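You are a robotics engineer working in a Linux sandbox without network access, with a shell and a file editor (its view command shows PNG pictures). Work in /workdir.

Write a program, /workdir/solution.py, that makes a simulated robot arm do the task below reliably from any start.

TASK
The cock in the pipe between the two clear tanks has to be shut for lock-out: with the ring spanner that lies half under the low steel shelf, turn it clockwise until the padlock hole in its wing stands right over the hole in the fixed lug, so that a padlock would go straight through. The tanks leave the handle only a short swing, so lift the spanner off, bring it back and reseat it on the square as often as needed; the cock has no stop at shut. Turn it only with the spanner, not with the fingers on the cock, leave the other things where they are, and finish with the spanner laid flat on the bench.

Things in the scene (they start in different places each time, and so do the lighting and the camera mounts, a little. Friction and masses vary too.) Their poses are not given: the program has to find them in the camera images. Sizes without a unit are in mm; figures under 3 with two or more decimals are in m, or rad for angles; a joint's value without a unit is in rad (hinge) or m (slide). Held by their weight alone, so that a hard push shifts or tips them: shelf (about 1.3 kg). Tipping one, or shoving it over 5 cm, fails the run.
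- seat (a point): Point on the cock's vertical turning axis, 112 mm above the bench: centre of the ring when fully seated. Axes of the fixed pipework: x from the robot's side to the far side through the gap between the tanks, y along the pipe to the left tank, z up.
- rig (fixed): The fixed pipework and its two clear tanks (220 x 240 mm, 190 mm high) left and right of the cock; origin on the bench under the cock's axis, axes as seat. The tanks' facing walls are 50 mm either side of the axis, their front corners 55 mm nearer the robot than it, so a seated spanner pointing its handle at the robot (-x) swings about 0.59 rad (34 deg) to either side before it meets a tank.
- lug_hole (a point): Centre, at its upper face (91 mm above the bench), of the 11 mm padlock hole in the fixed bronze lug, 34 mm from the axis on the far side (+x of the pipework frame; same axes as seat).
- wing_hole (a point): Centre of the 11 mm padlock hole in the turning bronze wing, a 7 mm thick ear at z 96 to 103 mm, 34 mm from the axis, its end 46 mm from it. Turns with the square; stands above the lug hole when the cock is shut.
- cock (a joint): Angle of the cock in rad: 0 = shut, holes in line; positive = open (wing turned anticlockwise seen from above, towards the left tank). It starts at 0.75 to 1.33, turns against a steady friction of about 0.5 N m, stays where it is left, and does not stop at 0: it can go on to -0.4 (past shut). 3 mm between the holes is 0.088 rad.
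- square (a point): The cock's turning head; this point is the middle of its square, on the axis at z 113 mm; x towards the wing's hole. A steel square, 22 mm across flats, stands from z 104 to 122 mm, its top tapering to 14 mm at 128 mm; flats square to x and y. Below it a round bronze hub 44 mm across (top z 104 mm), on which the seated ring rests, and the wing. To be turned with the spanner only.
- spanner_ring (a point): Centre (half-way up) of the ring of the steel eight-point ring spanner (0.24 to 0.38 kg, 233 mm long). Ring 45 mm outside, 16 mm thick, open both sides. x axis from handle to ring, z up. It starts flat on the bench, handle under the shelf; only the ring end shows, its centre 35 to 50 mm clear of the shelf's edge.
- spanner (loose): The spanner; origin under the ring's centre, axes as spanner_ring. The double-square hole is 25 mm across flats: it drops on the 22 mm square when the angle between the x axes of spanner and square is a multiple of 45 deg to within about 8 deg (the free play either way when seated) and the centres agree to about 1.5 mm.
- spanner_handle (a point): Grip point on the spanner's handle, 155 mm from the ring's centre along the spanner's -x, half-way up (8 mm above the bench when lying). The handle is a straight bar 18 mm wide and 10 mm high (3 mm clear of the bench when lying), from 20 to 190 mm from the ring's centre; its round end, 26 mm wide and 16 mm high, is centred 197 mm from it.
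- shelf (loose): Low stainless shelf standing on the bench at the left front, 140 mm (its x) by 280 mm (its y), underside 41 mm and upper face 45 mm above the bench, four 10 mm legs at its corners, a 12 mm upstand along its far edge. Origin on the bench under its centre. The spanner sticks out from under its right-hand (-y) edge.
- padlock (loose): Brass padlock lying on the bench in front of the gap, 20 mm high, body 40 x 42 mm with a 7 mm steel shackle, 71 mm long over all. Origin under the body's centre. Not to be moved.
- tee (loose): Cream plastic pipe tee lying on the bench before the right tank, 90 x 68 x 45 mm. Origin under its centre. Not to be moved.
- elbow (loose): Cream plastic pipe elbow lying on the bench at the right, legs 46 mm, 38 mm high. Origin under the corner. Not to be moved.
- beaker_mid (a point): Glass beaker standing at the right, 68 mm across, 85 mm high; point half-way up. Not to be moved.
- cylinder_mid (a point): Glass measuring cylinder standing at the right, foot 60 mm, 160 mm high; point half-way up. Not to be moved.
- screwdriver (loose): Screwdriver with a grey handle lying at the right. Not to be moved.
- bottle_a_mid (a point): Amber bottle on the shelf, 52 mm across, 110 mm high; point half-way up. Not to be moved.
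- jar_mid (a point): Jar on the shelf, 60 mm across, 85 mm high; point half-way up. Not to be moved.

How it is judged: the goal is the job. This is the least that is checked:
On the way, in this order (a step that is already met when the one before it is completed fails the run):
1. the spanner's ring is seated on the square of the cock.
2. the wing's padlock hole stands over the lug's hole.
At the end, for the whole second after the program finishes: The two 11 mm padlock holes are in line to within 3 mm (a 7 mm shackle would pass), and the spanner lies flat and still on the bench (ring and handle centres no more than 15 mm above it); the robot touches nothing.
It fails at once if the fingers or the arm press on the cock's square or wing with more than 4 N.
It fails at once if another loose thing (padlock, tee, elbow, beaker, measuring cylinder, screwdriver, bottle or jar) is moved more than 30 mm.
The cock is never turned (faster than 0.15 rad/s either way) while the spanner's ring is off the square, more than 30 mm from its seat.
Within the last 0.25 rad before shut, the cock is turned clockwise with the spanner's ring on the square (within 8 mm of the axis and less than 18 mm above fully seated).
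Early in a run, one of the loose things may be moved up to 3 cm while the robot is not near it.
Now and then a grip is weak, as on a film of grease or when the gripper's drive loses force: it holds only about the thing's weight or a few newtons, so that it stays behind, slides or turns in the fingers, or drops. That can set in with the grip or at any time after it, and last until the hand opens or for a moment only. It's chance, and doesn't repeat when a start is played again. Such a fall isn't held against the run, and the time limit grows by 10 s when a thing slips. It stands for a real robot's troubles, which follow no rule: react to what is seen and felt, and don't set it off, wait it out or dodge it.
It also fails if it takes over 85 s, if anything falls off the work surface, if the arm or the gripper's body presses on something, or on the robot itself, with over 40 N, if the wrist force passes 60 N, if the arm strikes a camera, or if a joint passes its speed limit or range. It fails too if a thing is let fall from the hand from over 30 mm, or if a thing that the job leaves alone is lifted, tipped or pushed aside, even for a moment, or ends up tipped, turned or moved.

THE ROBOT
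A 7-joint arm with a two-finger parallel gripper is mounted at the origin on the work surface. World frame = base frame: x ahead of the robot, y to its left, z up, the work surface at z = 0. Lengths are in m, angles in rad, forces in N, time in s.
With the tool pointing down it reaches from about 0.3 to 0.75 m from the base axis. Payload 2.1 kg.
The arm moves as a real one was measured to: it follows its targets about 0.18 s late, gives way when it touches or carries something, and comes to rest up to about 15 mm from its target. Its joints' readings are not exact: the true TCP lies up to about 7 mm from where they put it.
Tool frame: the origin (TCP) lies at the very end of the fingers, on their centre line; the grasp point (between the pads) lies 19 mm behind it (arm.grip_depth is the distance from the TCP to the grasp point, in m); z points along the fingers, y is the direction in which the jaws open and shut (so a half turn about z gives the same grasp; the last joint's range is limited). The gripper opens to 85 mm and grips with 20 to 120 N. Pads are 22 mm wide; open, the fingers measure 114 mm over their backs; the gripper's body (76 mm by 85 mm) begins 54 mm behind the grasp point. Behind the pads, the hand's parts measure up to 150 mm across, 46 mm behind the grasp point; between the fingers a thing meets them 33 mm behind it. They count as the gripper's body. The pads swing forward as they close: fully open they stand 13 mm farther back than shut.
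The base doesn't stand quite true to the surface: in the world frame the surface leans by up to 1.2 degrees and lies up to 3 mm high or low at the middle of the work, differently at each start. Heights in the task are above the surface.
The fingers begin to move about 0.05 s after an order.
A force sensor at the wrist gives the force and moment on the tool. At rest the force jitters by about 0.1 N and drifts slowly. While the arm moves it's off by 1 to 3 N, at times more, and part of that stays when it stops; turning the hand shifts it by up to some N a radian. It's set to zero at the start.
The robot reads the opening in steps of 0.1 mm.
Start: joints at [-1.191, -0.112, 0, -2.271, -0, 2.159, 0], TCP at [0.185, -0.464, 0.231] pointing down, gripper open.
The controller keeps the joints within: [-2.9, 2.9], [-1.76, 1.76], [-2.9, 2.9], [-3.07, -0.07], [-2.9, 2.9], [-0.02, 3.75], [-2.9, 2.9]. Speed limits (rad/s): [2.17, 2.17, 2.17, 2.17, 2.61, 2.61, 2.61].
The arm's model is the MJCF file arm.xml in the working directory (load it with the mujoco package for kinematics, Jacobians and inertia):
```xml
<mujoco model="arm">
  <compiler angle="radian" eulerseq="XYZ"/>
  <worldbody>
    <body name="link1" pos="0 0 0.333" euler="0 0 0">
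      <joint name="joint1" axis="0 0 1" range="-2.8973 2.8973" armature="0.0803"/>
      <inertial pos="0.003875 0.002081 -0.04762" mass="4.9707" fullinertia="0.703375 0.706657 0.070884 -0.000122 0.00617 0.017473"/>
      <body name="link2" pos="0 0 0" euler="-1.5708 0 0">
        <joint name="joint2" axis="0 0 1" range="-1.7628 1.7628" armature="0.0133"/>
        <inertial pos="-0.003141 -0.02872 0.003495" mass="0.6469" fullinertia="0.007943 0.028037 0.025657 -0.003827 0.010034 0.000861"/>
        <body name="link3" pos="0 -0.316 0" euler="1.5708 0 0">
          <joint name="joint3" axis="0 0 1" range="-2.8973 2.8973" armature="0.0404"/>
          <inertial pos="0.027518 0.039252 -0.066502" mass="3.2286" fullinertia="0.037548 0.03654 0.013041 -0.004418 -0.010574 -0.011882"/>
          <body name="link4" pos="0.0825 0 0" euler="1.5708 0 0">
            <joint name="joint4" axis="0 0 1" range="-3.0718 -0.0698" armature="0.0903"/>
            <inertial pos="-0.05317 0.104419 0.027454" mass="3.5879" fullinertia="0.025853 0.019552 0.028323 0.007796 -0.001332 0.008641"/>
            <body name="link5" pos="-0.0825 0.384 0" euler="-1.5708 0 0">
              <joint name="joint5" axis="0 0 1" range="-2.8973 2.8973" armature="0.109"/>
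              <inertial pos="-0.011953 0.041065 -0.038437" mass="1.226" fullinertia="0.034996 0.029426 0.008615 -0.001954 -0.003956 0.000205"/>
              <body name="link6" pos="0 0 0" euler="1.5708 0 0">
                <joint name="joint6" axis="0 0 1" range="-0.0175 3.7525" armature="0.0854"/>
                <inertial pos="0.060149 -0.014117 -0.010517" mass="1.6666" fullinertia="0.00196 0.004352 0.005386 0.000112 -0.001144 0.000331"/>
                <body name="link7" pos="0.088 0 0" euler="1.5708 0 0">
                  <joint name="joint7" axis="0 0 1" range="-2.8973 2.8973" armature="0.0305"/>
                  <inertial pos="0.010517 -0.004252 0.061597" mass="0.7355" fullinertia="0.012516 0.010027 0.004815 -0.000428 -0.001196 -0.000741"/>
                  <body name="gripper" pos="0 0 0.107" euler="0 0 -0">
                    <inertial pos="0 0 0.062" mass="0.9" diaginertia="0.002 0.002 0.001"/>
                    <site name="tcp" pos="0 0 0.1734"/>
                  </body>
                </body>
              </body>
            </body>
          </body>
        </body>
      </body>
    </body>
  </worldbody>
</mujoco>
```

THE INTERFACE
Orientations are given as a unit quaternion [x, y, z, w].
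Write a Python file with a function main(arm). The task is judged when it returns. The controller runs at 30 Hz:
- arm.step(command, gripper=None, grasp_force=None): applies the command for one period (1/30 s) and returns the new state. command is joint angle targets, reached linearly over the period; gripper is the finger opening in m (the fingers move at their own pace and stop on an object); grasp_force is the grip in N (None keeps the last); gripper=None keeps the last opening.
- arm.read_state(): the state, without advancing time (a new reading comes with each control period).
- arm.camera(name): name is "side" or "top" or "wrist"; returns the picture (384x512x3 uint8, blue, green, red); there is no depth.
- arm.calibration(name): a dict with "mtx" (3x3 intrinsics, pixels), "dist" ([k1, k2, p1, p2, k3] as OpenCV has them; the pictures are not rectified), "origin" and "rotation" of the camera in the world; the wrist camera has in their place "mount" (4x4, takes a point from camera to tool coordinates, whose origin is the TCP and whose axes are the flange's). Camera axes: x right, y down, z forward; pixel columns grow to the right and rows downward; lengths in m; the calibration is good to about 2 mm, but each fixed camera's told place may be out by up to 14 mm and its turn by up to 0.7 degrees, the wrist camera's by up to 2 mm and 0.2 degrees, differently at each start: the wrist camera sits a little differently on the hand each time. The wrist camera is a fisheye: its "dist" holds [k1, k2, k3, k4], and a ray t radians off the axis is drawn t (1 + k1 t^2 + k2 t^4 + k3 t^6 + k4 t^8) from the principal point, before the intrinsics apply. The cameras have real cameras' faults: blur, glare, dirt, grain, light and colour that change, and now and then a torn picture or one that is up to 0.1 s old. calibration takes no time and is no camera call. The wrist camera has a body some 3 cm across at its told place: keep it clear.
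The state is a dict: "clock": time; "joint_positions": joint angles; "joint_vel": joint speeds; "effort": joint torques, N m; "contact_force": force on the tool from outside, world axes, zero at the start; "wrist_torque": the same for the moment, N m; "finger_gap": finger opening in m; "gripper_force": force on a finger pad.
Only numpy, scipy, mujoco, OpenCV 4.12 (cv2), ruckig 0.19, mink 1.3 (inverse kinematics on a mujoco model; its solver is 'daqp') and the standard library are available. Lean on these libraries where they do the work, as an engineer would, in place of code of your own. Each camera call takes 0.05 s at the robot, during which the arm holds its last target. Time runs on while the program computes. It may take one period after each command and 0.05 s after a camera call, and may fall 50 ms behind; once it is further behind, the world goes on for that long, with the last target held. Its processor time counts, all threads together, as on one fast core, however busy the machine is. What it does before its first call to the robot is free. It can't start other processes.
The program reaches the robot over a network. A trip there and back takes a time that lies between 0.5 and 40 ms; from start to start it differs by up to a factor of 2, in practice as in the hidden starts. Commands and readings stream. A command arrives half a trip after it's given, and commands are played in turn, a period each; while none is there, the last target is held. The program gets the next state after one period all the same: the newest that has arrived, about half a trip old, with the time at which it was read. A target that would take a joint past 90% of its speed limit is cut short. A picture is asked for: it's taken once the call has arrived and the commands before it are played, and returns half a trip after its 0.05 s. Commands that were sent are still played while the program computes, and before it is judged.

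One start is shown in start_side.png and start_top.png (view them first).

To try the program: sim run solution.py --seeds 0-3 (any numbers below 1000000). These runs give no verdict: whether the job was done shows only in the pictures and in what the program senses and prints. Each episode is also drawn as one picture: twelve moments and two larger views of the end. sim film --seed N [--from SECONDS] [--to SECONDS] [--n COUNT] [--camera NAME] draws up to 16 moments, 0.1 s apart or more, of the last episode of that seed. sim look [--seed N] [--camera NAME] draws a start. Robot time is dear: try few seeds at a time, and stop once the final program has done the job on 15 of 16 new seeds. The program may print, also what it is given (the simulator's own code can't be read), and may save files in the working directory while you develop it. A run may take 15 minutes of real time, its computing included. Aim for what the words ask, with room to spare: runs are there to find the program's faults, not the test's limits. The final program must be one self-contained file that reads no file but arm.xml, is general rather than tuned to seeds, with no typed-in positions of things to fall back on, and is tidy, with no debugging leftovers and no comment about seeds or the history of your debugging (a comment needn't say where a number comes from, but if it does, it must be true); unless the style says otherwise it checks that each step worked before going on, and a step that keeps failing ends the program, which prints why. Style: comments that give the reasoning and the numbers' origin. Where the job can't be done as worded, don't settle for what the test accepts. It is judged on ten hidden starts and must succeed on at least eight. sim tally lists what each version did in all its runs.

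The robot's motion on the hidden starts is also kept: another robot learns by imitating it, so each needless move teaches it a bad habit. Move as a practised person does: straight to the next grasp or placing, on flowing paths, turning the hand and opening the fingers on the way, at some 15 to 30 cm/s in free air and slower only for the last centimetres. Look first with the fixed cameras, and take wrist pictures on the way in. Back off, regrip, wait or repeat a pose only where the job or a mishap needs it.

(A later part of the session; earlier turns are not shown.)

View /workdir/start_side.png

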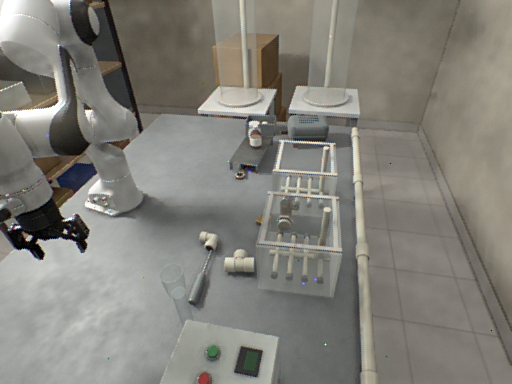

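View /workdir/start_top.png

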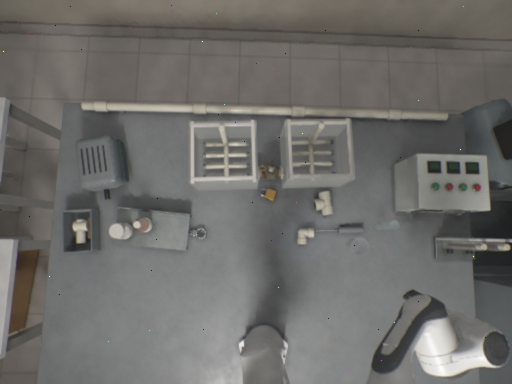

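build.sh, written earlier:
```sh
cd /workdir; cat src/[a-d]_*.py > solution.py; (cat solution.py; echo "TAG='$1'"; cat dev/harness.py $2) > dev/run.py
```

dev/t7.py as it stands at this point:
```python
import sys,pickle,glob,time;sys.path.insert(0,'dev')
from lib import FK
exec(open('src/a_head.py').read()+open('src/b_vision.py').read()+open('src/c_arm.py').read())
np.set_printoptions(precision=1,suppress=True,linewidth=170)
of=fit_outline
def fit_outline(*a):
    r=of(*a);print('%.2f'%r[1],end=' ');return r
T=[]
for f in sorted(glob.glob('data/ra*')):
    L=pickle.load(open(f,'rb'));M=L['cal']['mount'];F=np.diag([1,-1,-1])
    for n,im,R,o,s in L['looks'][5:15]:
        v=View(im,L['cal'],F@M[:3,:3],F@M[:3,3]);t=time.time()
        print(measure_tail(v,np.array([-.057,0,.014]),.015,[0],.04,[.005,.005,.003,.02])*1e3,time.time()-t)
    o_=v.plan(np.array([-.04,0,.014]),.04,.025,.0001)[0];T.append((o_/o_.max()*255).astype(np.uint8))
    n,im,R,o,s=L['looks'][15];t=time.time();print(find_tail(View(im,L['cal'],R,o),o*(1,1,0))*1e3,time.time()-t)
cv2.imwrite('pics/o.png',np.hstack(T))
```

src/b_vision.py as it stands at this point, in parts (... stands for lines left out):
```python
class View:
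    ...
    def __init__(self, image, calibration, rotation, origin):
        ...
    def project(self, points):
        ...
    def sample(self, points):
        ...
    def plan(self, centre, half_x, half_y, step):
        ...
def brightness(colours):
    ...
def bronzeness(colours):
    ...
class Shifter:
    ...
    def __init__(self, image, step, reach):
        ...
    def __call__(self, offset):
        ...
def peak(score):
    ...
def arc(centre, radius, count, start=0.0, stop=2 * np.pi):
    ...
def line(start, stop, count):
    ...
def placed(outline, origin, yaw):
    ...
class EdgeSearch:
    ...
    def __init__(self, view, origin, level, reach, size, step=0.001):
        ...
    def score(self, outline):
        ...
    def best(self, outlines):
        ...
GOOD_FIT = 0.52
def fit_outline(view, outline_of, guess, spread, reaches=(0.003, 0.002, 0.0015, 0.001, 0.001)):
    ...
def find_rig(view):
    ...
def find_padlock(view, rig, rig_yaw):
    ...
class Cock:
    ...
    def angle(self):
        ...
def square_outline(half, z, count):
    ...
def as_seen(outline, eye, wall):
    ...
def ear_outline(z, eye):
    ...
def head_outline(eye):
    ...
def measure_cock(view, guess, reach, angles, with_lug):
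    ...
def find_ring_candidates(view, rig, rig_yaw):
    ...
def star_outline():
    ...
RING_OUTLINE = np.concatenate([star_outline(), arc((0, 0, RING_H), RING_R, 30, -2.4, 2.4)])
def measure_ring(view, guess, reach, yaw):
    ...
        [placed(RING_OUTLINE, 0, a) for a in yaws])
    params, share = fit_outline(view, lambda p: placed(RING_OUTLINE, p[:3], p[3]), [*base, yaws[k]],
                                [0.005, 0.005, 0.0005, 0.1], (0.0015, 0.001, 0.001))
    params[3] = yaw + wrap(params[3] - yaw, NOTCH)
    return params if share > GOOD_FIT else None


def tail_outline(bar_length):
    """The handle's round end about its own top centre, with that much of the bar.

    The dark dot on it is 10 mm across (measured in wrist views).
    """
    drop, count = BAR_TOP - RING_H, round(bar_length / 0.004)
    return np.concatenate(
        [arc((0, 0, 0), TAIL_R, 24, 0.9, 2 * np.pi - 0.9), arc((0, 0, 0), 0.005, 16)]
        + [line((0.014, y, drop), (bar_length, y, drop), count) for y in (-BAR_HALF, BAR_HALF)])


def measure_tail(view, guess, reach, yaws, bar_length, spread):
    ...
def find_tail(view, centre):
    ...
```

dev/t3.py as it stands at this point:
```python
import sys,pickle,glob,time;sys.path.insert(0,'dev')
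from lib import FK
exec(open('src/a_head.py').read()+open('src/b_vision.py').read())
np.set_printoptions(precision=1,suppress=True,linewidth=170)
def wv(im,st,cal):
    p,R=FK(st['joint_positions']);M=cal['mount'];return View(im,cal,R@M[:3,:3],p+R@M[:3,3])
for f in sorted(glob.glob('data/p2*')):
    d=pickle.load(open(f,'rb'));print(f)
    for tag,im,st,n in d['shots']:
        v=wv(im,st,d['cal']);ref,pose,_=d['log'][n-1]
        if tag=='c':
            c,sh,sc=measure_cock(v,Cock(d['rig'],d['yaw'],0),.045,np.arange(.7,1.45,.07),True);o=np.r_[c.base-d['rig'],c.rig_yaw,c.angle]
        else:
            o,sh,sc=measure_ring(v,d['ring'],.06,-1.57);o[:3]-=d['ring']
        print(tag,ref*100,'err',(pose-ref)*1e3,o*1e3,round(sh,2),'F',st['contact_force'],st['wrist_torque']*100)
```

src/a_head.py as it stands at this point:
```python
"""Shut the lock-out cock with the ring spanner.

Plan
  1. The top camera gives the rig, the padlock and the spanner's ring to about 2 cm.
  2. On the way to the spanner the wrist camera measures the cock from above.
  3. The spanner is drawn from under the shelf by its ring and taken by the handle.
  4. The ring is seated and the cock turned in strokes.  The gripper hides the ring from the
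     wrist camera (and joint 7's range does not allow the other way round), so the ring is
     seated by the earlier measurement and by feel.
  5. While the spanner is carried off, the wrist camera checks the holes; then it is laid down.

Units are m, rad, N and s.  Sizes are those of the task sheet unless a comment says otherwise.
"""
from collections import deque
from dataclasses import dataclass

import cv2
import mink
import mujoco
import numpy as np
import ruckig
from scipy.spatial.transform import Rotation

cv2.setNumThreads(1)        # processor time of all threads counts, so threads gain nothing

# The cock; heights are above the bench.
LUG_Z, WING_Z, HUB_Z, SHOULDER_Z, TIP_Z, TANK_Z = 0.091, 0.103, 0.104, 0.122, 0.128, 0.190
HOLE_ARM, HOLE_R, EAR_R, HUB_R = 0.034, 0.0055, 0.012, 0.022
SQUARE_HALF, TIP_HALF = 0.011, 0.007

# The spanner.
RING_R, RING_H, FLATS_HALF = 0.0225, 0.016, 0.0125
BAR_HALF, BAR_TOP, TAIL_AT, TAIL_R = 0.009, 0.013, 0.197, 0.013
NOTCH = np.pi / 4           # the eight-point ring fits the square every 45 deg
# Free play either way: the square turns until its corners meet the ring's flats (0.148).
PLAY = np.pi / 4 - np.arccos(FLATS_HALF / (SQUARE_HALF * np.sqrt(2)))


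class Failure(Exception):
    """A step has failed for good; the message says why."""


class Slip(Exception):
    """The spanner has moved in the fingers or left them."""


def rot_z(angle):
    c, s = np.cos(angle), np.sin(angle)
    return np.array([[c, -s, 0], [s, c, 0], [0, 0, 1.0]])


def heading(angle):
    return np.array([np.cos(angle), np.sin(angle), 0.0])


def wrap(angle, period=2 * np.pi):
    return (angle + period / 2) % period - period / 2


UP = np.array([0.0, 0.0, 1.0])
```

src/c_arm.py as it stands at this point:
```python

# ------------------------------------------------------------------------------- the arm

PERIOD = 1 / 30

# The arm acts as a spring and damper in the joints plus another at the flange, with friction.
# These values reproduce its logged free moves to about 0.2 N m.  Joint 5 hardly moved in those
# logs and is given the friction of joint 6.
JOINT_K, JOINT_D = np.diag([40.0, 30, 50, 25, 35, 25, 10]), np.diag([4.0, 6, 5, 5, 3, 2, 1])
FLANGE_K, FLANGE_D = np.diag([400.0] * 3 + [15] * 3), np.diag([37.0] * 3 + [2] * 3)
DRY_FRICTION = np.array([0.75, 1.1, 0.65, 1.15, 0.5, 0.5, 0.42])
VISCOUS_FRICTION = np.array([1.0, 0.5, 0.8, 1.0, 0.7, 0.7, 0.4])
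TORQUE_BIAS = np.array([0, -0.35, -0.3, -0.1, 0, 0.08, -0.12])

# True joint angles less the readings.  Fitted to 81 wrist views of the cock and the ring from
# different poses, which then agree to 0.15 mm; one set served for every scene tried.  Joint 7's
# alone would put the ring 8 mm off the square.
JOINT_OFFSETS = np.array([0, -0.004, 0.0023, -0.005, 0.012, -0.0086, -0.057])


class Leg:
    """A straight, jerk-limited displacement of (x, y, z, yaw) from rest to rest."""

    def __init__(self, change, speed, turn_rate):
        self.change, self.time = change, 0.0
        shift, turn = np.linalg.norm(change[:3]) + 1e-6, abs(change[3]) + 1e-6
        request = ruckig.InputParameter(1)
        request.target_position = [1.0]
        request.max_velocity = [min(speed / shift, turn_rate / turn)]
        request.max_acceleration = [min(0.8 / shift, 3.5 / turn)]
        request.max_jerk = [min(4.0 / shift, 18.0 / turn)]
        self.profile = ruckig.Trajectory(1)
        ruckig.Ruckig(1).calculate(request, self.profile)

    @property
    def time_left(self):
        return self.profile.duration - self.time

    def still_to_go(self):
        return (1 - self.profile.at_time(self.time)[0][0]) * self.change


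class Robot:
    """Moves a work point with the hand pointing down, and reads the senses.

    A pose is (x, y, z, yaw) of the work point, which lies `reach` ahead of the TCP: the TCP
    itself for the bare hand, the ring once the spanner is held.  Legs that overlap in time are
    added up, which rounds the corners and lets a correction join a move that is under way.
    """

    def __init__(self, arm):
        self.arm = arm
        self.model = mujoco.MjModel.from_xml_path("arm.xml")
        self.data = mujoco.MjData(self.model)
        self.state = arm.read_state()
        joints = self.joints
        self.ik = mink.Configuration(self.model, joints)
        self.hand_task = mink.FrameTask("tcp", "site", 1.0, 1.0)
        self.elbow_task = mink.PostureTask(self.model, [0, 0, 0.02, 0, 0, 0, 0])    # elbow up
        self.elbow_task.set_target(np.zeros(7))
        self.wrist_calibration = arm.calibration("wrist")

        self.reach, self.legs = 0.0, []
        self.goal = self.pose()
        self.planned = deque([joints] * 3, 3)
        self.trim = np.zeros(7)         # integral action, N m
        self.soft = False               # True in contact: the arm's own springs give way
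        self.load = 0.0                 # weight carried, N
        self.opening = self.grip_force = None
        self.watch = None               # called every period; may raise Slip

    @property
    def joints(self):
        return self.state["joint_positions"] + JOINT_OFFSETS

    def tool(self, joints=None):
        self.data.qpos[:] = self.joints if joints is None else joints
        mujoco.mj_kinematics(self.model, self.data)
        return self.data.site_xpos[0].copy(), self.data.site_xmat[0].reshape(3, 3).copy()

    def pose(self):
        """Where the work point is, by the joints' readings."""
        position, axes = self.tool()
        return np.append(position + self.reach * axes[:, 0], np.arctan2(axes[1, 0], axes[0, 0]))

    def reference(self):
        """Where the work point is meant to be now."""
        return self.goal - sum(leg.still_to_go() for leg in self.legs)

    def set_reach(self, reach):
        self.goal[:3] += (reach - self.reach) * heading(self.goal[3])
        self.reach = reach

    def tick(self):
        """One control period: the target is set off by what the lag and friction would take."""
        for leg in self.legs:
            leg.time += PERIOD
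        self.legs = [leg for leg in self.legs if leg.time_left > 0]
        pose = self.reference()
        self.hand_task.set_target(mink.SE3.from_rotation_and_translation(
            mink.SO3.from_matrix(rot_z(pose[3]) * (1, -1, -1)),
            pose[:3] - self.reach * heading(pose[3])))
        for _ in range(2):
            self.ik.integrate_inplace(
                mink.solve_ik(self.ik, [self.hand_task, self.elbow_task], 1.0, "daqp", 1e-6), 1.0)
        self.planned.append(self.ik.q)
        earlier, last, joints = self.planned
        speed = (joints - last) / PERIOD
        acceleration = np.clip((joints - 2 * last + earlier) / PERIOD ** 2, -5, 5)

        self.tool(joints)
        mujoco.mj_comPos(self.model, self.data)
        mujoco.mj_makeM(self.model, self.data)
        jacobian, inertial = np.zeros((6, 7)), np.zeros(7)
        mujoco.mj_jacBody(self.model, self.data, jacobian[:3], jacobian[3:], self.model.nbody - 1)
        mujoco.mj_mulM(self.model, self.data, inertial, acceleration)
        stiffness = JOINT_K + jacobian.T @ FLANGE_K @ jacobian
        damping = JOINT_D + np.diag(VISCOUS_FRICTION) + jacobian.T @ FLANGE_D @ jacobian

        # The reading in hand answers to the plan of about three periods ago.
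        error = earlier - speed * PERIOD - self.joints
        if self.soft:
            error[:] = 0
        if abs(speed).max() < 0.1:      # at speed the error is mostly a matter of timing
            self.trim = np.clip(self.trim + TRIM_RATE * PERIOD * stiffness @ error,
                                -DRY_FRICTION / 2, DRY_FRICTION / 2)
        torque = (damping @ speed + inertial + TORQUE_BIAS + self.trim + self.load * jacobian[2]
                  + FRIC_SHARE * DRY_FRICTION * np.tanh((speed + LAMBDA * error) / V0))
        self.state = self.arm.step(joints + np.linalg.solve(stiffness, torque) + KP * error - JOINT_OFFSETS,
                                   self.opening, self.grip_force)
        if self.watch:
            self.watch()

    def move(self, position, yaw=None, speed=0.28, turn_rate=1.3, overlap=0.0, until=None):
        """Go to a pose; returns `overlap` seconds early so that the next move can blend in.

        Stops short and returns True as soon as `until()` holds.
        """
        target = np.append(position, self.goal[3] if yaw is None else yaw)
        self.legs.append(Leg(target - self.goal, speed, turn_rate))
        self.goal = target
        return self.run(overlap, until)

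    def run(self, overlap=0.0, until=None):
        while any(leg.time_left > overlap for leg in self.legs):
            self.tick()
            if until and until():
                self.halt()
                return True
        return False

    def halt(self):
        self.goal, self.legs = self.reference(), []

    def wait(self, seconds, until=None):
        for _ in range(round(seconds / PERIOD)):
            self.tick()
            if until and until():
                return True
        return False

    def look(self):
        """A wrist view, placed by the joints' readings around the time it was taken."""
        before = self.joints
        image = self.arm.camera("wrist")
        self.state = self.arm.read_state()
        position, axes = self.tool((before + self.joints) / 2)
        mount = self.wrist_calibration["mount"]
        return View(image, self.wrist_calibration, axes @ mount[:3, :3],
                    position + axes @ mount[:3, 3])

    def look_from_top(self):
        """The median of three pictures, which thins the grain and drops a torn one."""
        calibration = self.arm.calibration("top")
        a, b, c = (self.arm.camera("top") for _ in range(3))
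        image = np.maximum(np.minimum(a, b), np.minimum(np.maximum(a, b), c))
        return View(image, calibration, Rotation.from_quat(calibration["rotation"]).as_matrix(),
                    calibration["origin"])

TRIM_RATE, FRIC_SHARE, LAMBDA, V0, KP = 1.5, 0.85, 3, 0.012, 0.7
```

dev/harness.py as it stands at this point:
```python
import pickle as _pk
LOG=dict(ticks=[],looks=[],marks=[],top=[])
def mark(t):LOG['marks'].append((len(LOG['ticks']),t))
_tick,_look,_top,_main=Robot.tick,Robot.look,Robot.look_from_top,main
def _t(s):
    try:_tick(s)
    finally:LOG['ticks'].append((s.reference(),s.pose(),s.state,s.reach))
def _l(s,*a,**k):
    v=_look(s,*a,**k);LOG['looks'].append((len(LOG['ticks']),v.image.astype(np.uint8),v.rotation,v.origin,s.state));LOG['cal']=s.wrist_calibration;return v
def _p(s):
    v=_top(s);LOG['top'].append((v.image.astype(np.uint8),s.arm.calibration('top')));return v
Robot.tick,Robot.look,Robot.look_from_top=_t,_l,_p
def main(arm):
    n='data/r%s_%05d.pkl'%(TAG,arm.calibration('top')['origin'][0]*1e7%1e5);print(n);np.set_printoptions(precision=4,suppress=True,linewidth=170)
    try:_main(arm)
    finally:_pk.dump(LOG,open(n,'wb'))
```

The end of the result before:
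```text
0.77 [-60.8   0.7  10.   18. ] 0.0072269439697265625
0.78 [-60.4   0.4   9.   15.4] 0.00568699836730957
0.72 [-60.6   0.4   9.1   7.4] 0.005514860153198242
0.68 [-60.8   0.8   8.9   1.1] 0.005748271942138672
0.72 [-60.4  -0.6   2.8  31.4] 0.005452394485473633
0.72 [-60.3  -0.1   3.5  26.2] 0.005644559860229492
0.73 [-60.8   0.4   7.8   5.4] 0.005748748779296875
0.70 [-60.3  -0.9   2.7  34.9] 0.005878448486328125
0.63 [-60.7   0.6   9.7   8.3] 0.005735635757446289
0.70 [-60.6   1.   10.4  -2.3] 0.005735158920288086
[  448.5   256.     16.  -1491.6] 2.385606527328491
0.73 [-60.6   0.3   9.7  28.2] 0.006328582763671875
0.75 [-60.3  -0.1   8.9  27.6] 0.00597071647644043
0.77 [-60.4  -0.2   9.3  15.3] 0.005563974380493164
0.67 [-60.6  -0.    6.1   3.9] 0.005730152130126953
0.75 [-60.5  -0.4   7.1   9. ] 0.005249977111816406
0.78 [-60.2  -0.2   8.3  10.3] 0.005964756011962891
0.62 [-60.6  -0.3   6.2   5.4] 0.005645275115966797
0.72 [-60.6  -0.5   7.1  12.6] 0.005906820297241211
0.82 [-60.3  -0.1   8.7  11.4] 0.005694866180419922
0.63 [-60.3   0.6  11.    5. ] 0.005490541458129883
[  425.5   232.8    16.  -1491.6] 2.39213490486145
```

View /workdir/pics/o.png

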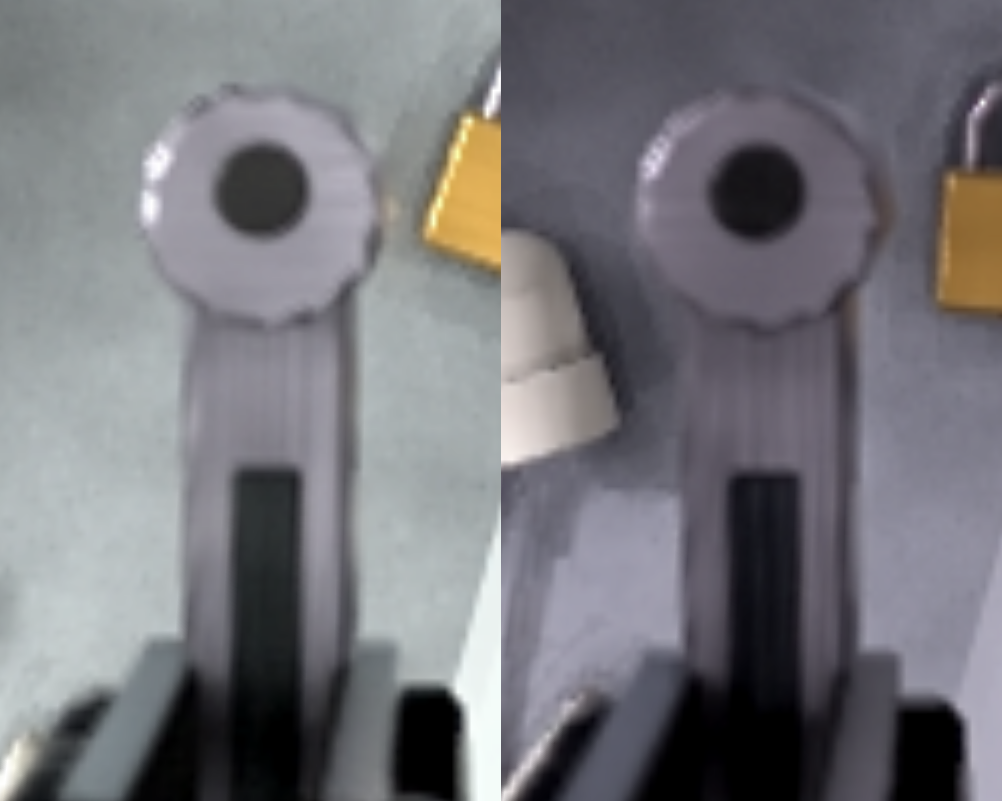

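```bash
cd /workdir; python - <<'E'
s=open('src/b_vision.py').read()
a=s.index('def tail_outline')
s=s[:a]+'''def tail_outline(length):
    """The dark dot on the handle's round end and the dark stripe up to `length` from it.

    They show against the steel whatever lies behind, which the handle's own edges do not.
    Their sizes were measured in wrist views; the origin is the dot's centre.
    """
    start, half, drop = 0.0282, 0.0034, BAR_TOP - RING_H
    count = max(round((length - start) / 0.004), 6)
    return np.concatenate(
        [arc((0, 0, 0), 0.0047, 20), line((start, -0.002, drop), (start, 0.002, drop), 8)]
        + [line((start + 0.002, y, drop), (length, y, drop), count) for y in (-half, half)])


def measure_tail(view, guess, reach, yaw, length):
    """The dot within `reach` of the guess and the spanner's yaw, as (x, y, z, yaw); or None."""
    outline = tail_outline(length)
    _, centre, _ = EdgeSearch(view, guess, 0, reach, length + 0.005).best([placed(outline, 0, yaw)])
    params, share = fit_outline(view, lambda p: placed(outline, p[:3], p[3]), [*centre, yaw],
                                [0.01, 0.01, 0.02, 0.05], (0.002, 0.0015, 0.001, 0.001))
    return params if share > 0.7 else None      # so plain a pattern is found nearly whole


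def find_tail(view, centre):
    """Search widely for the handle's end, on the bench or as high as the cock would hold it."""
    end = np.concatenate([arc((0, 0, 0), TAIL_R, 24), arc((0, 0, 0), 0.0047, 16)])
    handle = np.concatenate([end, tail_outline(0.11)] + [
        line((0.015, y, -0.003), (0.11, y, -0.003), 20) for y in (-BAR_HALF, BAR_HALF)])
    yaws = np.arange(-np.pi, np.pi, 0.04)
    handles, matches = [placed(handle, 0, yaw) for yaw in yaws], []
    for height in (RING_H, 0.075):
        search = EdgeSearch(view, centre + height * UP, 0, 0.2, 0.015, 0.0015)
        score = search.score(end)
        for _ in range(6):
            spot = search.points[peak(score)]
            score[np.linalg.norm(search.points - spot, axis=-1) < 0.015] = -1
            matches.append(EdgeSearch(view, spot, 0, 0.002, 0.115, 0.0015).best(handles))
    k, tail, _ = max(matches, key=lambda match: match[2])
    return np.append(tail, yaws[k])
'''
open('src/b_vision.py','w').write(s)
E
sed -i 's/.015,\[0\],.04,\[.005,.005,.003,.02\]/.015,0,.042/' dev/t7.py; OMP_NUM_THREADS=1 python dev/t7.py
```

```text
1.00 [-61.1   1.4  15.2   1.3] 0.007042407989501953
1.00 [-61.    1.4  15.7   2.6] 0.005711555480957031
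1.00 [-61.1   1.4  16.2   1.8] 0.005805253982543945
1.00 [-61.3   1.6  15.6  -3.6] 0.005865573883056641
1.00 [-61.2   1.1  15.9   4.1] 0.006012916564941406
1.00 [-61.1   1.5  16.5  -0.7] 0.00548243522644043
1.00 [-61.3   1.4  15.5  -0.5] 0.006072521209716797
1.00 [-61.2   1.   16.4   7. ] 0.005789756774902344
1.00 [-61.1   1.6  17.2  -0.4] 0.0056803226470947266
1.00 [-61.1   1.4  15.6  -0.1] 0.005499839782714844
[  449.    257.     16.  -1501.6] 0.40717029571533203
0.95 [-61.    1.1  16.5   7.3] 0.006156444549560547
1.00 [-60.8   0.9  16.6  10.5] 0.0056858062744140625
1.00 [-60.9   0.9  17.   10.1] 0.005731821060180664
1.00 [-61.2   1.4  16.6  -0.9] 0.0056667327880859375
0.97 [-61.2   0.9  17.5   9.4] 0.006010532379150391
1.00 [-61.    1.3  18.7   6.3] 0.005602121353149414
1.00 [-61.2   1.   15.9   6. ] 0.005461215972900391
1.00 [-61.2   0.7  16.2   9.5] 0.006364107131958008
1.00 [-60.9   1.1  17.3   8.4] 0.005445241928100586
1.00 [-60.9   1.   16.7   6.9] 0.0059337615966796875
[  426.    233.8    16.  -1501.6] 0.26956629753112793
```

```bash
cd /workdir; python - <<'E'
s=open('src/b_vision.py').read()
s=s.replace("0.0282, 0.0034","0.0277, 0.0034")
open('src/b_vision.py','w').write(s)
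s=open('src/a_head.py').read()
s=s[:s.index('# Free play either way')]+'\n'+s[s.index('\nclass Failure'):]
s=s.replace("  5. While the spanner is carried off, the wrist camera checks the holes; then it is laid down.","""  5. The spanner is laid down and the wrist camera checks the holes.
If the spanner slips, it is laid down or found again, and the work goes on from what is seen.""").replace("RING_R, RING_H, FLATS_HALF","RING_R, RING_H, FLATS_HALF").replace('''class Slip(Exception):
    """The spanner has moved in the fingers or left them."""
''','''class Slip(Exception):
    """The spanner has moved in the fingers or left them."""


class Miss(Exception):
    """The ring did not go on the square, or did not turn it."""
''')
open('src/a_head.py','w').write(s)
s=open('src/c_arm.py').read()
s=s[:s.index('\nTRIM_RATE, FRIC')]
s=s.replace('''        if abs(speed).max() < 0.1:      # at speed the error is mostly a matter of timing
            self.trim = np.clip(self.trim + TRIM_RATE * PERIOD''','''        # The feedback gains were tuned on a simulation of this model: about 1 mm at rest.
        if abs(speed).max() < 0.1:      # at speed the error is mostly a matter of timing
            self.trim = np.clip(self.trim + 1.5 * PERIOD''').replace("FRIC_SHARE *","0.85 *").replace("LAMBDA * error) / V0","3 * error) / 0.012").replace('''        self.state = self.arm.step(joints + np.linalg.solve(stiffness, torque) + KP * error - JOINT_OFFSETS,
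                                   self.opening, self.grip_force)
''','''        target = joints + np.linalg.solve(stiffness, torque) + 0.7 * error
        self.state = self.arm.step(target - JOINT_OFFSETS, self.opening, self.grip_force)
        self.lifts.append(self.state["contact_force"][2])
        if np.linalg.norm(self.state["contact_force"]) > 32:        # the run's limit is 40
            raise Failure("the hand has run into something")
''').replace('''        self.trim = np.zeros(7) ''','''        self.lifts = deque([0.0], 7)    # the latest readings of the upward force
        self.trim = np.zeros(7) ''')
s=s.replace('''    def halt(self):''','''    def lower_to_contact(self, position, force):
        """Sink slowly until pushed back with `force`; False if `position` is reached first."""
        def pushed():
            return self.lifts[-1] - free > force

        # The sensor's zero wanders as the hand turns, so it is taken afresh.
        free = np.median(self.lifts)
        return self.move(position, speed=0.035, until=pushed)

    def halt(self):''')
s=s.replace('''    def look(self):
        """A wrist view, placed by the joints' readings around the time it was taken."""''','''    def look(self, in_hand=False):
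        """A wrist view, placed by the joints' readings around the time it was taken.

        With `in_hand` it is placed about the TCP instead, with x ahead and z up.
        """''').replace('''        position, axes = self.tool((before + self.joints) / 2)
''','''        position, axes = ((np.zeros(3), POINTING_DOWN) if in_hand
                          else self.tool((before + self.joints) / 2))
''').replace("rot_z(pose[3]) * (1, -1, -1)","rot_z(pose[3]) @ POINTING_DOWN").replace("PERIOD = 1 / 30\n","PERIOD = 1 / 30\nPOINTING_DOWN = np.diag([1.0, -1.0, -1.0])\n")
s=s.replace('''    def look_from_top(self):''','''    def camera_offset(self, yaw):
        """Where the wrist camera stands from the TCP, seen from above."""
        return rot_z(yaw) @ POINTING_DOWN @ self.wrist_calibration["mount"][:3, 3] * (1, 1, 0)

    def look_from_top(self):''')
open('src/c_arm.py','w').write(s)
E
cat > src/d_task.py <<'E'


# -------------------------------------------------------------------------------- the job

OVER_TANKS = TANK_Z + 0.04  # fingertip height for passing over the tanks
RING_OPENING, BAR_OPENING = 0.064, 0.040        # some 10 mm to spare on either side
# The grip lies as near the spanner's balance (about 92 mm from the ring, by its volumes) as
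# lets the hand's body pass the tanks' corners with 15 mm to spare.
GRIP_AT = 0.140
TIP_CLEARANCE = 0.002       # fingertips above the bench: the pads then cover the whole bar
# The handle ends 210 mm from the ring, which starts at least 35 mm out: this leaves 30 mm.
DRAW = 0.205
SWING = 0.48                # of the 0.59 that the tanks allow: 8 mm to spare at their corners
# How far the hand leads the cock it is driving: the ring's free play (0.148 by its geometry)
# and the give of grip and contacts.  The sum was measured with the wrist camera.
LEAD = 0.19
HOVER = TIP_Z - HUB_Z + 0.014                   # the ring's height over its seat when clear
SHUT_ENOUGH = 0.05          # 1.7 mm between the holes, of the 3 mm allowed


def pad_setback(gap):
    """How far the pads stand back from shut: the arc of a 57 mm link, 13 mm when fully open."""
    return 0.0569 - np.sqrt(0.05715 ** 2 - (gap / 2 - 0.0051) ** 2)


def at_height(point, z):
    return np.array([point[0], point[1], z])


@dataclass
class Lying:
    """Where the spanner lies."""
    grip: np.ndarray        # where the fingertips go to take the handle
    yaw: float
    flat: bool              # known to lie flat on the bench


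class Job:
    def __init__(self, robot):
        self.robot = robot
        self.cock = None
        self.cock_touched = False       # since it was last seen
        self.bench = 0.0                # height of the bench, as felt at the ring
        self.home = None                # the spanner's place once drawn out: known to be free
        self.tail = None                # the handle's end in the hand, as first gripped
        self.seat = None                # work point with the ring seated

    def run(self):
        robot = self.robot
        top = robot.look_from_top()
        rig, rig_yaw = find_rig(top)
        rings, padlock = find_ring_candidates(top, rig, rig_yaw), find_padlock(top, rig, rig_yaw)
        robot.opening = RING_OPENING
        self.cock = Cock(rig, rig_yaw, np.nan)
        self.inspect_cock(first=True)
        top_error = (rig - self.cock.base) * (1, 1, 0)      # much the same all over its picture
        ring = self.approach_ring([guess - top_error for guess in rings])
        spanner = self.home = self.draw_out(ring, padlock - top_error)
        self.slide_to_handle(spanner)

        for _ in range(5):
            spanner = self.use_spanner(spanner)
            if self.cock_touched:
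                self.inspect_cock(first=False)
            if abs(self.cock.angle) < SHUT_ENOUGH and spanner.flat:
                print(f"shut: the holes are {abs(self.cock.angle) * HOLE_ARM * 1000:.1f} mm apart "
                      "and the spanner lies on the bench")
                return
            spanner = self.return_to_handle(spanner)
        raise Failure("the job is still not done after five goes with the spanner")

    def use_spanner(self, spanner):
        """From open fingers round the handle to the spanner let go; returns where it lies."""
        try:
            self.take_handle()
            if not spanner.flat or abs(self.cock.angle) < SHUT_ENOUGH:
                return self.lay_down_loose()
            try:
                self.carry_to_cock()
                self.turn_shut()
            except Miss as miss:
                print(f"{miss}: laying the spanner down for another look")
            return self.lay_down()
        except Slip as slip:
            print(f"{slip} at {self.robot.state['clock']:.1f} s")
            self.robot.halt()
            return self.lay_down_loose()

    # ---- looking at the cock

    def inspect_cock(self, first):
        """Measure the cock from above, where depth errors matter least."""
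        robot, guess = self.robot, self.cock
        # An error in the camera's mount cancels between this look and the look at the held
        # spanner as far as the hand's yaw is the same, so the first look turns towards that.
        yaw = guess.rig_yaw - 0.5 if first else robot.goal[3]
        spot = guess.base - 0.025 * heading(guess.rig_yaw) - robot.camera_offset(yaw)
        self.fly_to(spot, yaw)
        robot.wait(0.1)
        reach, angles = ((0.045, np.arange(0.68, 1.45, 0.08)) if first
                         else (0.012, np.arange(-0.45, 1.45, 0.08)))
        sightings = []
        for _ in range(6):          # two must agree, as a picture may be torn or old
            new = measure_cock(robot.look(), guess, reach, angles, with_lug=first)
            if new is None:
                continue
            for old in sightings:
                if (np.linalg.norm((new.base - old.base)[:2]) < 0.001
                        and abs(new.angle - old.angle) < 0.03):
                    self.cock = Cock((new.base + old.base) / 2, (new.rig_yaw + old.rig_yaw) / 2,
                                     (new.wing_yaw + old.wing_yaw) / 2)
                    self.cock_touched = False
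                    print(f"the cock stands at {self.cock.angle:.3f} rad")
                    return
            sightings.append(new)
        raise Failure("the wrist camera cannot make out the cock")

    def fly_to(self, spot, yaw, overlap=0.0):
        """Take the empty hand to above `spot`, at a height that clears the tanks."""
        if self.robot.goal[2] < TANK_Z:
            self.robot.move(at_height(self.robot.goal, OVER_TANKS), overlap=0.55)
        self.robot.move(at_height(spot, OVER_TANKS), yaw, overlap=overlap)

    # ---- getting the spanner

    def approach_ring(self, guesses):
        """Come down round the ring until the fingertips feel the bench; returns the ring."""
        robot = self.robot
        yaw = -np.pi / 2            # the ring points out from under the shelf's -y edge
        for guess in guesses:
            self.fly_to(guess, yaw, overlap=0.15)
            # The reach covers the top camera's error and a thing shifted 3 cm meanwhile.
            ring = self.sight_ring(guess, 0.055, yaw)
            if ring is not None:
                break
        else:
            raise Failure("the wrist camera does not find the spanner's ring")
        robot.move(self.ring_grip(ring, OVER_TANKS), ring[3], overlap=np.inf)
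        robot.move(self.ring_grip(ring, 0.014), overlap=0.35)
        closer = self.sight_ring(at_height(ring, 0), 0.015, ring[3], tries=1)
        ring = ring if closer is None else closer
        robot.move(self.ring_grip(ring, 0.014), ring[3], overlap=0.15)
        self.feel_bench()
        self.bench = robot.pose()[2] + pad_setback(RING_OPENING)
        return np.append(at_height(ring, self.bench), ring[3])

    def sight_ring(self, guess, reach, yaw, tries=2):
        for _ in range(tries):
            ring = measure_ring(self.robot.look(), guess, reach, yaw)
            if ring is not None:
                return ring
        return None

    @staticmethod
    def ring_grip(ring, z):
        """5 mm out from the ring's centre: further from the shelf, still over its widest."""
        return at_height(ring[:3] + 0.005 * heading(ring[3]), z)

    def feel_bench(self):
        """The bench's height is uncertain by more than the bar is thick, so it is felt for."""
        if not self.robot.lower_to_contact(at_height(self.robot.goal, -0.03), 3.5):
            raise Failure("the fingers do not meet the bench")

    def draw_path(self, ring, padlock):
        """Where to draw the ring: straight out, or bent towards the robot if that is crowded.

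        A bent path keeps the handle passing through the same point of the shelf's edge.
        """
        pivot = ring[:3] - 0.04 * heading(ring[3])
        for yaw in ring[3] - np.arange(0, 0.5, 0.02):
            end = pivot + (0.04 + DRAW) * heading(yaw)
            way = np.linspace(ring[:3], end, 10)
            # The open fingers take 47 mm, the padlock 50 mm, and it may have been shifted 30 mm.
            # The tanks stand 55 mm before the axis and the hand's knuckles take 75 mm.
            if (np.linalg.norm((way - padlock)[:, :2], axis=1).min() > 0.13
                    and (self.cock.base - end) @ heading(self.cock.rig_yaw) > 0.17):
                break
        return np.append(end, yaw)

    def draw_out(self, ring, padlock):
        """Draw the spanner from under the shelf by its ring."""
        robot = self.robot
        end, height = self.draw_path(ring, padlock), self.bench + 0.002

        def lost():                 # the fingers close in once the 45 mm ring slides out
            return robot.state["finger_gap"] < 0.037

        for _ in range(4):
            robot.move(self.ring_grip(ring, height), ring[3], overlap=0.08)
            self.close(60)
            if not lost():
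                robot.move(self.ring_grip(end, height + 0.002), end[3], speed=0.22, until=lost)
            slipped = lost()
            self.release(RING_OPENING)
            here = at_height(robot.goal, self.bench)
            ring = None if slipped else self.sight_ring(here, 0.02, robot.goal[3])
            if ring is None:
                print("the ring stayed behind")
                robot.move(here + 0.07 * UP)
                ring = self.sight_ring(here - 0.04 * heading(robot.goal[3]), 0.09, robot.goal[3])
                if ring is None:
                    raise Failure("the ring is lost from sight")
                robot.move(self.ring_grip(ring, self.bench + 0.07), ring[3], overlap=0.25)
            if (end - ring)[:3] @ heading(end[3]) < 0.018:
                grip = ring[:3] - GRIP_AT * heading(ring[3])
                return Lying(at_height(grip, self.bench + TIP_CLEARANCE), ring[3], True)
        raise Failure("the spanner does not come out from under the shelf")

    def slide_to_handle(self, spanner):
        """The open fingers straddle the spanner, so they can run along it to the handle."""
        robot = self.robot
        robot.move(spanner.grip + 0.006 * UP, spanner.yaw, overlap=0.45)
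        robot.opening = BAR_OPENING
        robot.run(overlap=0.25)
        robot.move(spanner.grip)

    def close(self, force):
        """Shut the fingers and wait until they have stopped."""
        robot = self.robot
        robot.opening, robot.grip_force = 0.0, force
        robot.wait(0.5, until=lambda: robot.state["gripper_force"] > 0.9 * force)

    def release(self, opening):
        robot = self.robot
        robot.watch, robot.load, robot.soft, robot.opening = None, 0.0, False, opening
        robot.set_reach(0.0)
        robot.wait(0.6, until=lambda: robot.state["finger_gap"] > opening - 0.004)

    # ---- holding the spanner

    def take_handle(self):
        """Grip the handle as hard as the hand can, as its weight pulls to one side."""
        robot = self.robot
        self.close(120)
        if not self.holding():
            raise Slip("the fingers missed the handle")
        self.tail = None
        robot.watch, robot.load = self.watch_grip, 3.0      # the mean of 0.24 and 0.38 kg

    def holding(self):
        return self.robot.state["finger_gap"] > 0.009       # the squeezed bar reads 14 mm

    def watch_grip(self):
        if not self.holding():
            raise Slip("the spanner left the fingers")

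    def check_hold(self):
        """See that the spanner sits in the hand as it did, and follow a small slide.

        The wrist force cannot tell a turn in the fingers from its own errors in motion; the
        handle's end, right under the camera, can.  4 mm there are 10 mm at the ring.
        """
        expected = (np.array([GRIP_AT - TAIL_AT, 0, RING_H - TIP_CLEARANCE])
                    if self.tail is None else self.tail)
        for _ in range(2):
            tail = measure_tail(self.robot.look(in_hand=True), expected, 0.014, 0, 0.042)
            if (tail is not None and abs(tail[0] + TAIL_AT - GRIP_AT) < 0.012
                    and abs(tail[2] - expected[2]) < (0.008 if self.tail is None else 0.004)):
                self.robot.set_reach(TAIL_AT + tail[0])
                if self.tail is None:
                    self.tail = tail[:3]
                return
        raise Slip("the spanner moved in the fingers")

    def gap_mouth(self, z):
        """A place for the ring just before the gap, from which it can enter or turn away."""
        return at_height(self.cock.base - 0.10 * heading(self.cock.rig_yaw), z)

    def carry_to_cock(self):
        robot = self.robot
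        self.check_hold()
        if self.seat is None:
            # Neither the bench's height felt 0.3 m away nor the depth seen is good to better
            # than 5 mm here; their mean serves until the seat has been felt.
            level = (self.cock.base[2] + self.bench) / 2
            self.seat = at_height(self.cock.base, level + HUB_Z + TIP_CLEARANCE)
        hover = self.seat + HOVER * UP
        # A weak grip shows as soon as the weight comes on, while the ring is still by the bench.
        lifted = robot.goal[2] + 0.025
        robot.move(at_height(robot.goal, hover[2]), overlap=np.inf)
        robot.wait(1.0, until=lambda: robot.pose()[2] > lifted)
        self.check_hold()
        robot.run(overlap=0.45)
        yaw = self.cock.rig_yaw + self.plan_stroke(self.cock.angle)[0]
        robot.move(self.gap_mouth(hover[2]), yaw, overlap=0.6)
        self.check_hold()
        robot.move(hover, overlap=0.05)

    # ---- turning the cock

    @staticmethod
    def plan_stroke(angle):
        """The handle's first and last angle to the rig, and the cock's angle after the stroke.

        The last stroke has the spanner in line with the wing; the free play lets it be seated
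        a little short of that.  From further open, a stroke one notch back comes first.
        """
        if angle < SWING + 0.08:
            return min(angle, SWING), -LEAD * np.sign(angle), 0.0
        return min(angle - NOTCH, SWING), -SWING, NOTCH - SWING + LEAD

    def turn_shut(self):
        robot, angle = self.robot, self.cock.angle
        while angle != 0:
            first, last, angle = self.plan_stroke(angle)
            robot.move(self.seat + HOVER * UP, self.cock.rig_yaw + first, overlap=0.05)
            self.check_hold()
            self.cock_touched = True
            try:
                self.seat_ring()
                self.stroke(self.cock.rig_yaw + last)
            except Miss:
                self.lift_off()
                raise
            self.lift_off()

    def seat_ring(self):
        """Lower the ring with a yielding arm, so that the square's taper can centre it."""
        robot = self.robot
        robot.move(at_height(self.seat, robot.goal[2]), overlap=np.inf)
        free = np.median(robot.lifts)
        for _ in range(3):
            robot.soft = True
            if not robot.lower_to_contact(robot.goal[:3] * (1, 1, 0) + (self.seat[2] - 0.018) * UP, 2.5):
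                raise Miss("the ring met nothing")
            # Caught on the square's tip or taper it would stand 18 to 24 mm high.
            if robot.pose()[2] < self.seat[2] + 0.012:
                self.seat = at_height(robot.goal, robot.pose()[2])
                return
            print("the ring rests on top of the square: feeling for it")
            self.feel_for_square(free)
        raise Miss("the ring does not go down on the square")

    def feel_for_square(self, free):
        """Spiral and rock the ring under a light push until it starts to drop."""
        robot = self.robot
        robot.soft = False
        start, level = robot.goal.copy(), robot.pose()[2]
        for t in np.arange(0, 5, PERIOD):
            robot.goal[:2] = start[:2] + 0.002 * t * heading(5 * t)[:2]     # turns 2.5 mm apart
            robot.goal[3] = start[3] - 0.06 * (1 - np.cos(3.5 * t)) * np.sign(start[3] - self.cock.rig_yaw)
            robot.goal[2] += 0.008 * (robot.lifts[-1] - free - 2.5) * PERIOD
            robot.tick()
            if robot.pose()[2] < level - 0.006:
                robot.move(at_height(robot.pose(), robot.goal[2]), overlap=np.inf)
                robot.lifts.extend([free] * robot.lifts.maxlen)
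                return
        raise Miss("the ring does not find the square")

    def stroke(self, yaw):
        """Swing the handle about the seat, then ease back into the free play to unload it."""
        robot = self.robot
        way, torques = np.sign(yaw - robot.goal[3]), []

        def record():               # the cock's resistance, about the ring
            side_force = robot.state["contact_force"] @ heading(robot.goal[3] + np.pi / 2)
            torques.append(way * (robot.reach * side_force - robot.state["wrist_torque"][2]))

        # The yielding arm stops about 0.01 rad short.
        robot.move(self.seat - 0.001 * UP, yaw + 0.01 * way, turn_rate=0.7, until=record)
        robot.wait(0.1)
        driving = np.median(torques[-12:])
        robot.move(robot.goal[:3], yaw - 0.11 * way, until=record)
        mark(f"torque {driving - np.median(torques[-4:]):.2f}")
        if driving - np.median(torques[-4:]) < 0.15:        # the cock takes about 0.5 N m
            raise Miss("the cock gave no resistance")

    def lift_off(self):
        robot = self.robot
        robot.move(at_height(robot.goal, self.seat[2] + HOVER), speed=0.12, overlap=0.1)
        robot.soft = False
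        self.check_hold()

    # ---- putting the spanner down

    def lay_down(self):
        """Back out of the gap and lay the spanner where it was picked up."""
        robot, home = self.robot, self.home
        place, height = home.grip + robot.reach * heading(home.yaw), robot.goal[2]
        robot.move(self.gap_mouth(height), overlap=0.35)
        robot.move(at_height(place, height), home.yaw, overlap=0.5)
        self.check_hold()
        robot.move(place + 0.012 * UP, overlap=0.2)
        robot.move(place, speed=0.05)
        return self.let_go()

    def lay_down_loose(self):
        """Lay down a spanner that may hang at any angle in the fingers, or find a lost one."""
        robot, home = self.robot, self.home
        robot.set_reach(0.0)
        robot.soft, robot.watch = False, self.watch_grip
        along = heading(home.yaw)
        try:
            self.watch_grip()
            if np.linalg.norm((robot.goal[:3] - home.grip)[:2]) > 0.03:
                # High enough for the ring, hanging 160 mm down, to clear the things on the bench.
                robot.move(at_height(robot.goal, OVER_TANKS), speed=0.15, overlap=0.3)
                ring_place = home.grip + GRIP_AT * along
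                robot.move(at_height(ring_place, OVER_TANKS), home.yaw, speed=0.15, turn_rate=0.9,
                           overlap=0.3)
                # The hand swings down about the ring's place: at whatever angle the spanner
                # hangs, the ring lands about there and the handle is folded down after it.
                for angle in np.radians([90, 67, 45, 22]):
                    robot.move(ring_place - GRIP_AT * np.cos(angle) * along
                               + (GRIP_AT + RING_R) * np.sin(angle) * UP, speed=0.15, overlap=0.3)
                    robot.grip_force = 20       # lets the handle pivot on the pads
            robot.grip_force = 20
            robot.move(home.grip + 0.02 * UP, home.yaw, speed=0.15, overlap=0.2)
            robot.lower_to_contact(home.grip, 10)
        except Slip:
            robot.halt()
            return self.search()
        return self.let_go()

    def let_go(self):
        """Open the fingers and see that the spanner lies where it should."""
        robot = self.robot
        robot.load = 0.0
        robot.move(robot.goal[:3] + 0.004 * UP, overlap=np.inf)
        self.release(BAR_OPENING)
        guess = self.home.grip - (TAIL_AT - GRIP_AT) * heading(self.home.yaw)
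        tail = self.sight_tail(np.append(at_height(guess, self.bench + RING_H), self.home.yaw))
        if tail is None or abs(tail[2] - self.bench - RING_H) > 0.009:
            return self.search()
        return self.lying_at(tail, flat=True)

    def sight_tail(self, guess):
        for _ in range(2):
            tail = measure_tail(self.robot.look(), guess[:3], 0.025, guess[3], 0.042)
            if tail is not None:
                return tail
        return None

    def lying_at(self, tail, flat):
        grip = tail[:3] + (TAIL_AT - GRIP_AT) * heading(tail[3])
        return Lying(grip - (RING_H - TIP_CLEARANCE) * UP, tail[3], flat)

    def search(self):
        """Find a spanner that has fallen, looking down from above where it was lost."""
        robot = self.robot
        self.release(RING_OPENING)
        centre, yaw = at_height(robot.goal, self.bench), robot.goal[3]
        for ahead in (0.03, -0.08):
            self.fly_to(centre + ahead * heading(yaw), yaw)
            robot.wait(0.1)
            view = robot.look()
            tail = find_tail(view, centre + (ahead - 0.07) * heading(yaw))
            tail = measure_tail(view, tail[:3], 0.006, tail[3], 0.11)
            if tail is not None:
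                # It lies flat if the ring shows on the bench where the handle points.
                ring = measure_ring(view, at_height(tail[:3] + TAIL_AT * heading(tail[3]), self.bench),
                                    0.015, tail[3])
                return self.lying_at(tail, flat=ring is not None)
        raise Failure("the fallen spanner is not to be seen")

    def return_to_handle(self, spanner):
        """Bring the open fingers round the handle again."""
        robot = self.robot
        robot.opening = BAR_OPENING
        yaw = wrap(spanner.yaw)
        if np.linalg.norm((robot.goal[:3] - spanner.grip)[:2]) > 0.03 or robot.goal[2] > 0.05:
            self.fly_to(spanner.grip, yaw, overlap=0.3)
            robot.move(spanner.grip + 0.05 * UP)
            tail = self.sight_tail(np.append(spanner.grip - (TAIL_AT - GRIP_AT) * heading(yaw)
                                             + (RING_H - TIP_CLEARANCE) * UP, yaw))
            if tail is None:
                raise Failure("the handle is not where it was seen")
            spanner, yaw = self.lying_at(tail, spanner.flat), tail[3]
            robot.move(at_height(spanner.grip, robot.goal[2]), yaw, overlap=0.15)
        if spanner.grip[2] > self.bench + 0.025:        # it hangs on the cock
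            robot.move(spanner.grip - 0.004 * UP, yaw, speed=0.1)
        else:
            robot.move(at_height(spanner.grip, min(robot.goal[2], self.bench + 0.014)), yaw, overlap=0.1)
            self.feel_bench()
            robot.move(at_height(robot.goal, robot.pose()[2] + pad_setback(BAR_OPENING) + TIP_CLEARANCE))
        return spanner


def main(arm):
    try:
        Job(Robot(arm)).run()
    except Failure as failure:
        print(f"stopped: {failure}")
E
python - <<'E'
s=open('/workdir/dev/harness.py').read()
s=s.replace("def mark(t):LOG['marks'].append((len(LOG['ticks']),t))","""def mark(t):LOG['marks'].append((len(LOG['ticks']),t));NOTE.append(t)
NOTE=[]
_fit=fit_outline
def fit_outline(*a):
    r=_fit(*a);NOTE.append('%d:%.2f'%(len(r[0]),r[1])) if r[1]<.95 else 0;return r
def _wrap(name,after):
    f=getattr(Job,name)
    def g(s,*a,**k):
        LOG['marks'].append((len(LOG['ticks']),name));r=f(s,*a,**k);t=after(s,a,r)
        if t:NOTE.append(t)
        return r
    setattr(Job,name,g)
_mm=lambda v:str(np.round(np.asarray(v)*1e3,1).tolist())
_wrap('approach_ring',lambda s,a,r:'ring-top %s ring %s cock %s'%(_mm(r[:2]-a[0][0][:2]),_mm(r),_mm([*s.cock.base,s.cock.rig_yaw])))
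_wrap('draw_path',lambda s,a,r:'bend %.2f'%(r[3]-a[0][3]))
_wrap('seat_ring',lambda s,a,r:'seat %s'%_mm(s.robot.pose()[:3]-s.cock.base-(HUB_Z+TIP_CLEARANCE)*UP))
_wrap('carry_to_cock',lambda s,a,r:'tail %s'%_mm(s.tail))
for _n in 'take_handle stroke lift_off lay_down lay_down_loose let_go search return_to_handle inspect_cock draw_out'.split():_wrap(_n,lambda s,a,r:0)""").replace("finally:_pk.dump","finally:print(' '.join(NOTE));_pk.dump")
open('/workdir/dev/harness.py','w').write(s)
E
sh dev/build.sh b; sim run dev/run.py --seeds 0-3 | grep -v drawn
```

```text
seed 0: ran (33.8 s, 0.16 s of it while the program computed)
  peaks (forces smoothed over 0.04 s; joint_speed as a share of its limit): {'wrist_N': 14.1, 'joint_speed': 0.72}
  printed:
    data/rb_06425.pkl
    the cock stands at 1.213 rad
    the ring rests on top of the square: feeling for it
    the ring rests on top of the square: feeling for it
    the ring rests on top of the square: feeling for it
    the cock stands at 0.016 rad
    shut: the holes are 0.5 mm apart and the spanner lies on the bench
    5:0.81 5:0.81 4:0.71 4:0.69 ring-top [-2.3, -6.8] ring [461.2, 249.9, 7.6, -1490.8] cock [671.4, -53.4, 2.2, -93.1] bend 0.00 4:0.50 4:0.53 4:0.88 tail [-59.2, 2.3, 18.6] 4:0.88 seat [-2.7, -0.1, 8.6] torque 0.58 4:0.85 seat [-2.0, -1.5, 18.1] torque 0.50 4:0.90 5:0.69 5:0.67
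seed 1: ran (8.94 s, 0.13 s of it while the program computed)
  peaks (forces smoothed over 0.04 s; joint_speed as a share of its limit): {'wrist_N': 9.57, 'joint_speed': 0.55}
  printed:
    data/rb_34347.pkl
    the cock stands at 0.928 rad
    stopped: the hand has run into something
    5:0.63 5:0.66 4:0.86 4:0.64 ring-top [-3.3, 2.6] ring [423.7, 262.2, 4.6, -1594.8] cock [665.0, 69.6, -1.7, 99.8] bend 0.00
seed 2: ran (33.12 s, 0.06 s of it while the program computed)
  peaks (forces smoothed over 0.04 s; joint_speed as a share of its limit): {'wrist_N': 9.21, 'joint_speed': 0.71}
  printed:
    data/rb_68366.pkl
    the cock stands at 1.100 rad
    the ring rests on top of the square: feeling for it
    the ring rests on top of the square: feeling for it
    the cock stands at 0.042 rad
    shut: the holes are 1.4 mm apart and the spanner lies on the bench
    5:0.74 5:0.71 4:0.77 4:0.60 ring-top [-3.0, -0.8] ring [439.5, 227.0, 4.2, -1629.1] cock [648.5, -48.2, 1.3, -84.9] bend 0.00 4:0.55 tail [-57.8, 2.2, 18.1] seat [-2.0, -0.3, 2.0] torque 0.42 seat [-1.1, -1.1, 2.2] torque 0.53 5:0.57 5:0.60
seed 3: ran (32.61 s, 0.07 s of it while the program computed)
  peaks (forces smoothed over 0.04 s; joint_speed as a share of its limit): {'wrist_N': 13.34, 'joint_speed': 0.72}
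  printed:
    data/rb_84540.pkl
    the cock stands at 0.799 rad
    the ring rests on top of the square: feeling for it
    the cock stands at 0.017 rad
    shut: the holes are 0.6 mm apart and the spanner lies on the bench
    5:0.81 5:0.80 4:0.71 4:0.44 ring-top [-0.1, -2.0] ring [432.6, 240.0, -0.4, -1534.1] cock [634.7, -58.0, 1.5, 10.0] bend 0.00 4:0.71 tail [-59.3, 1.8, 19.0] seat [-1.5, 0.3, 1.9] torque 0.53 seat [-2.0, -0.2, 1.8] torque 0.53 5:0.77 5:0.72
4 run
```

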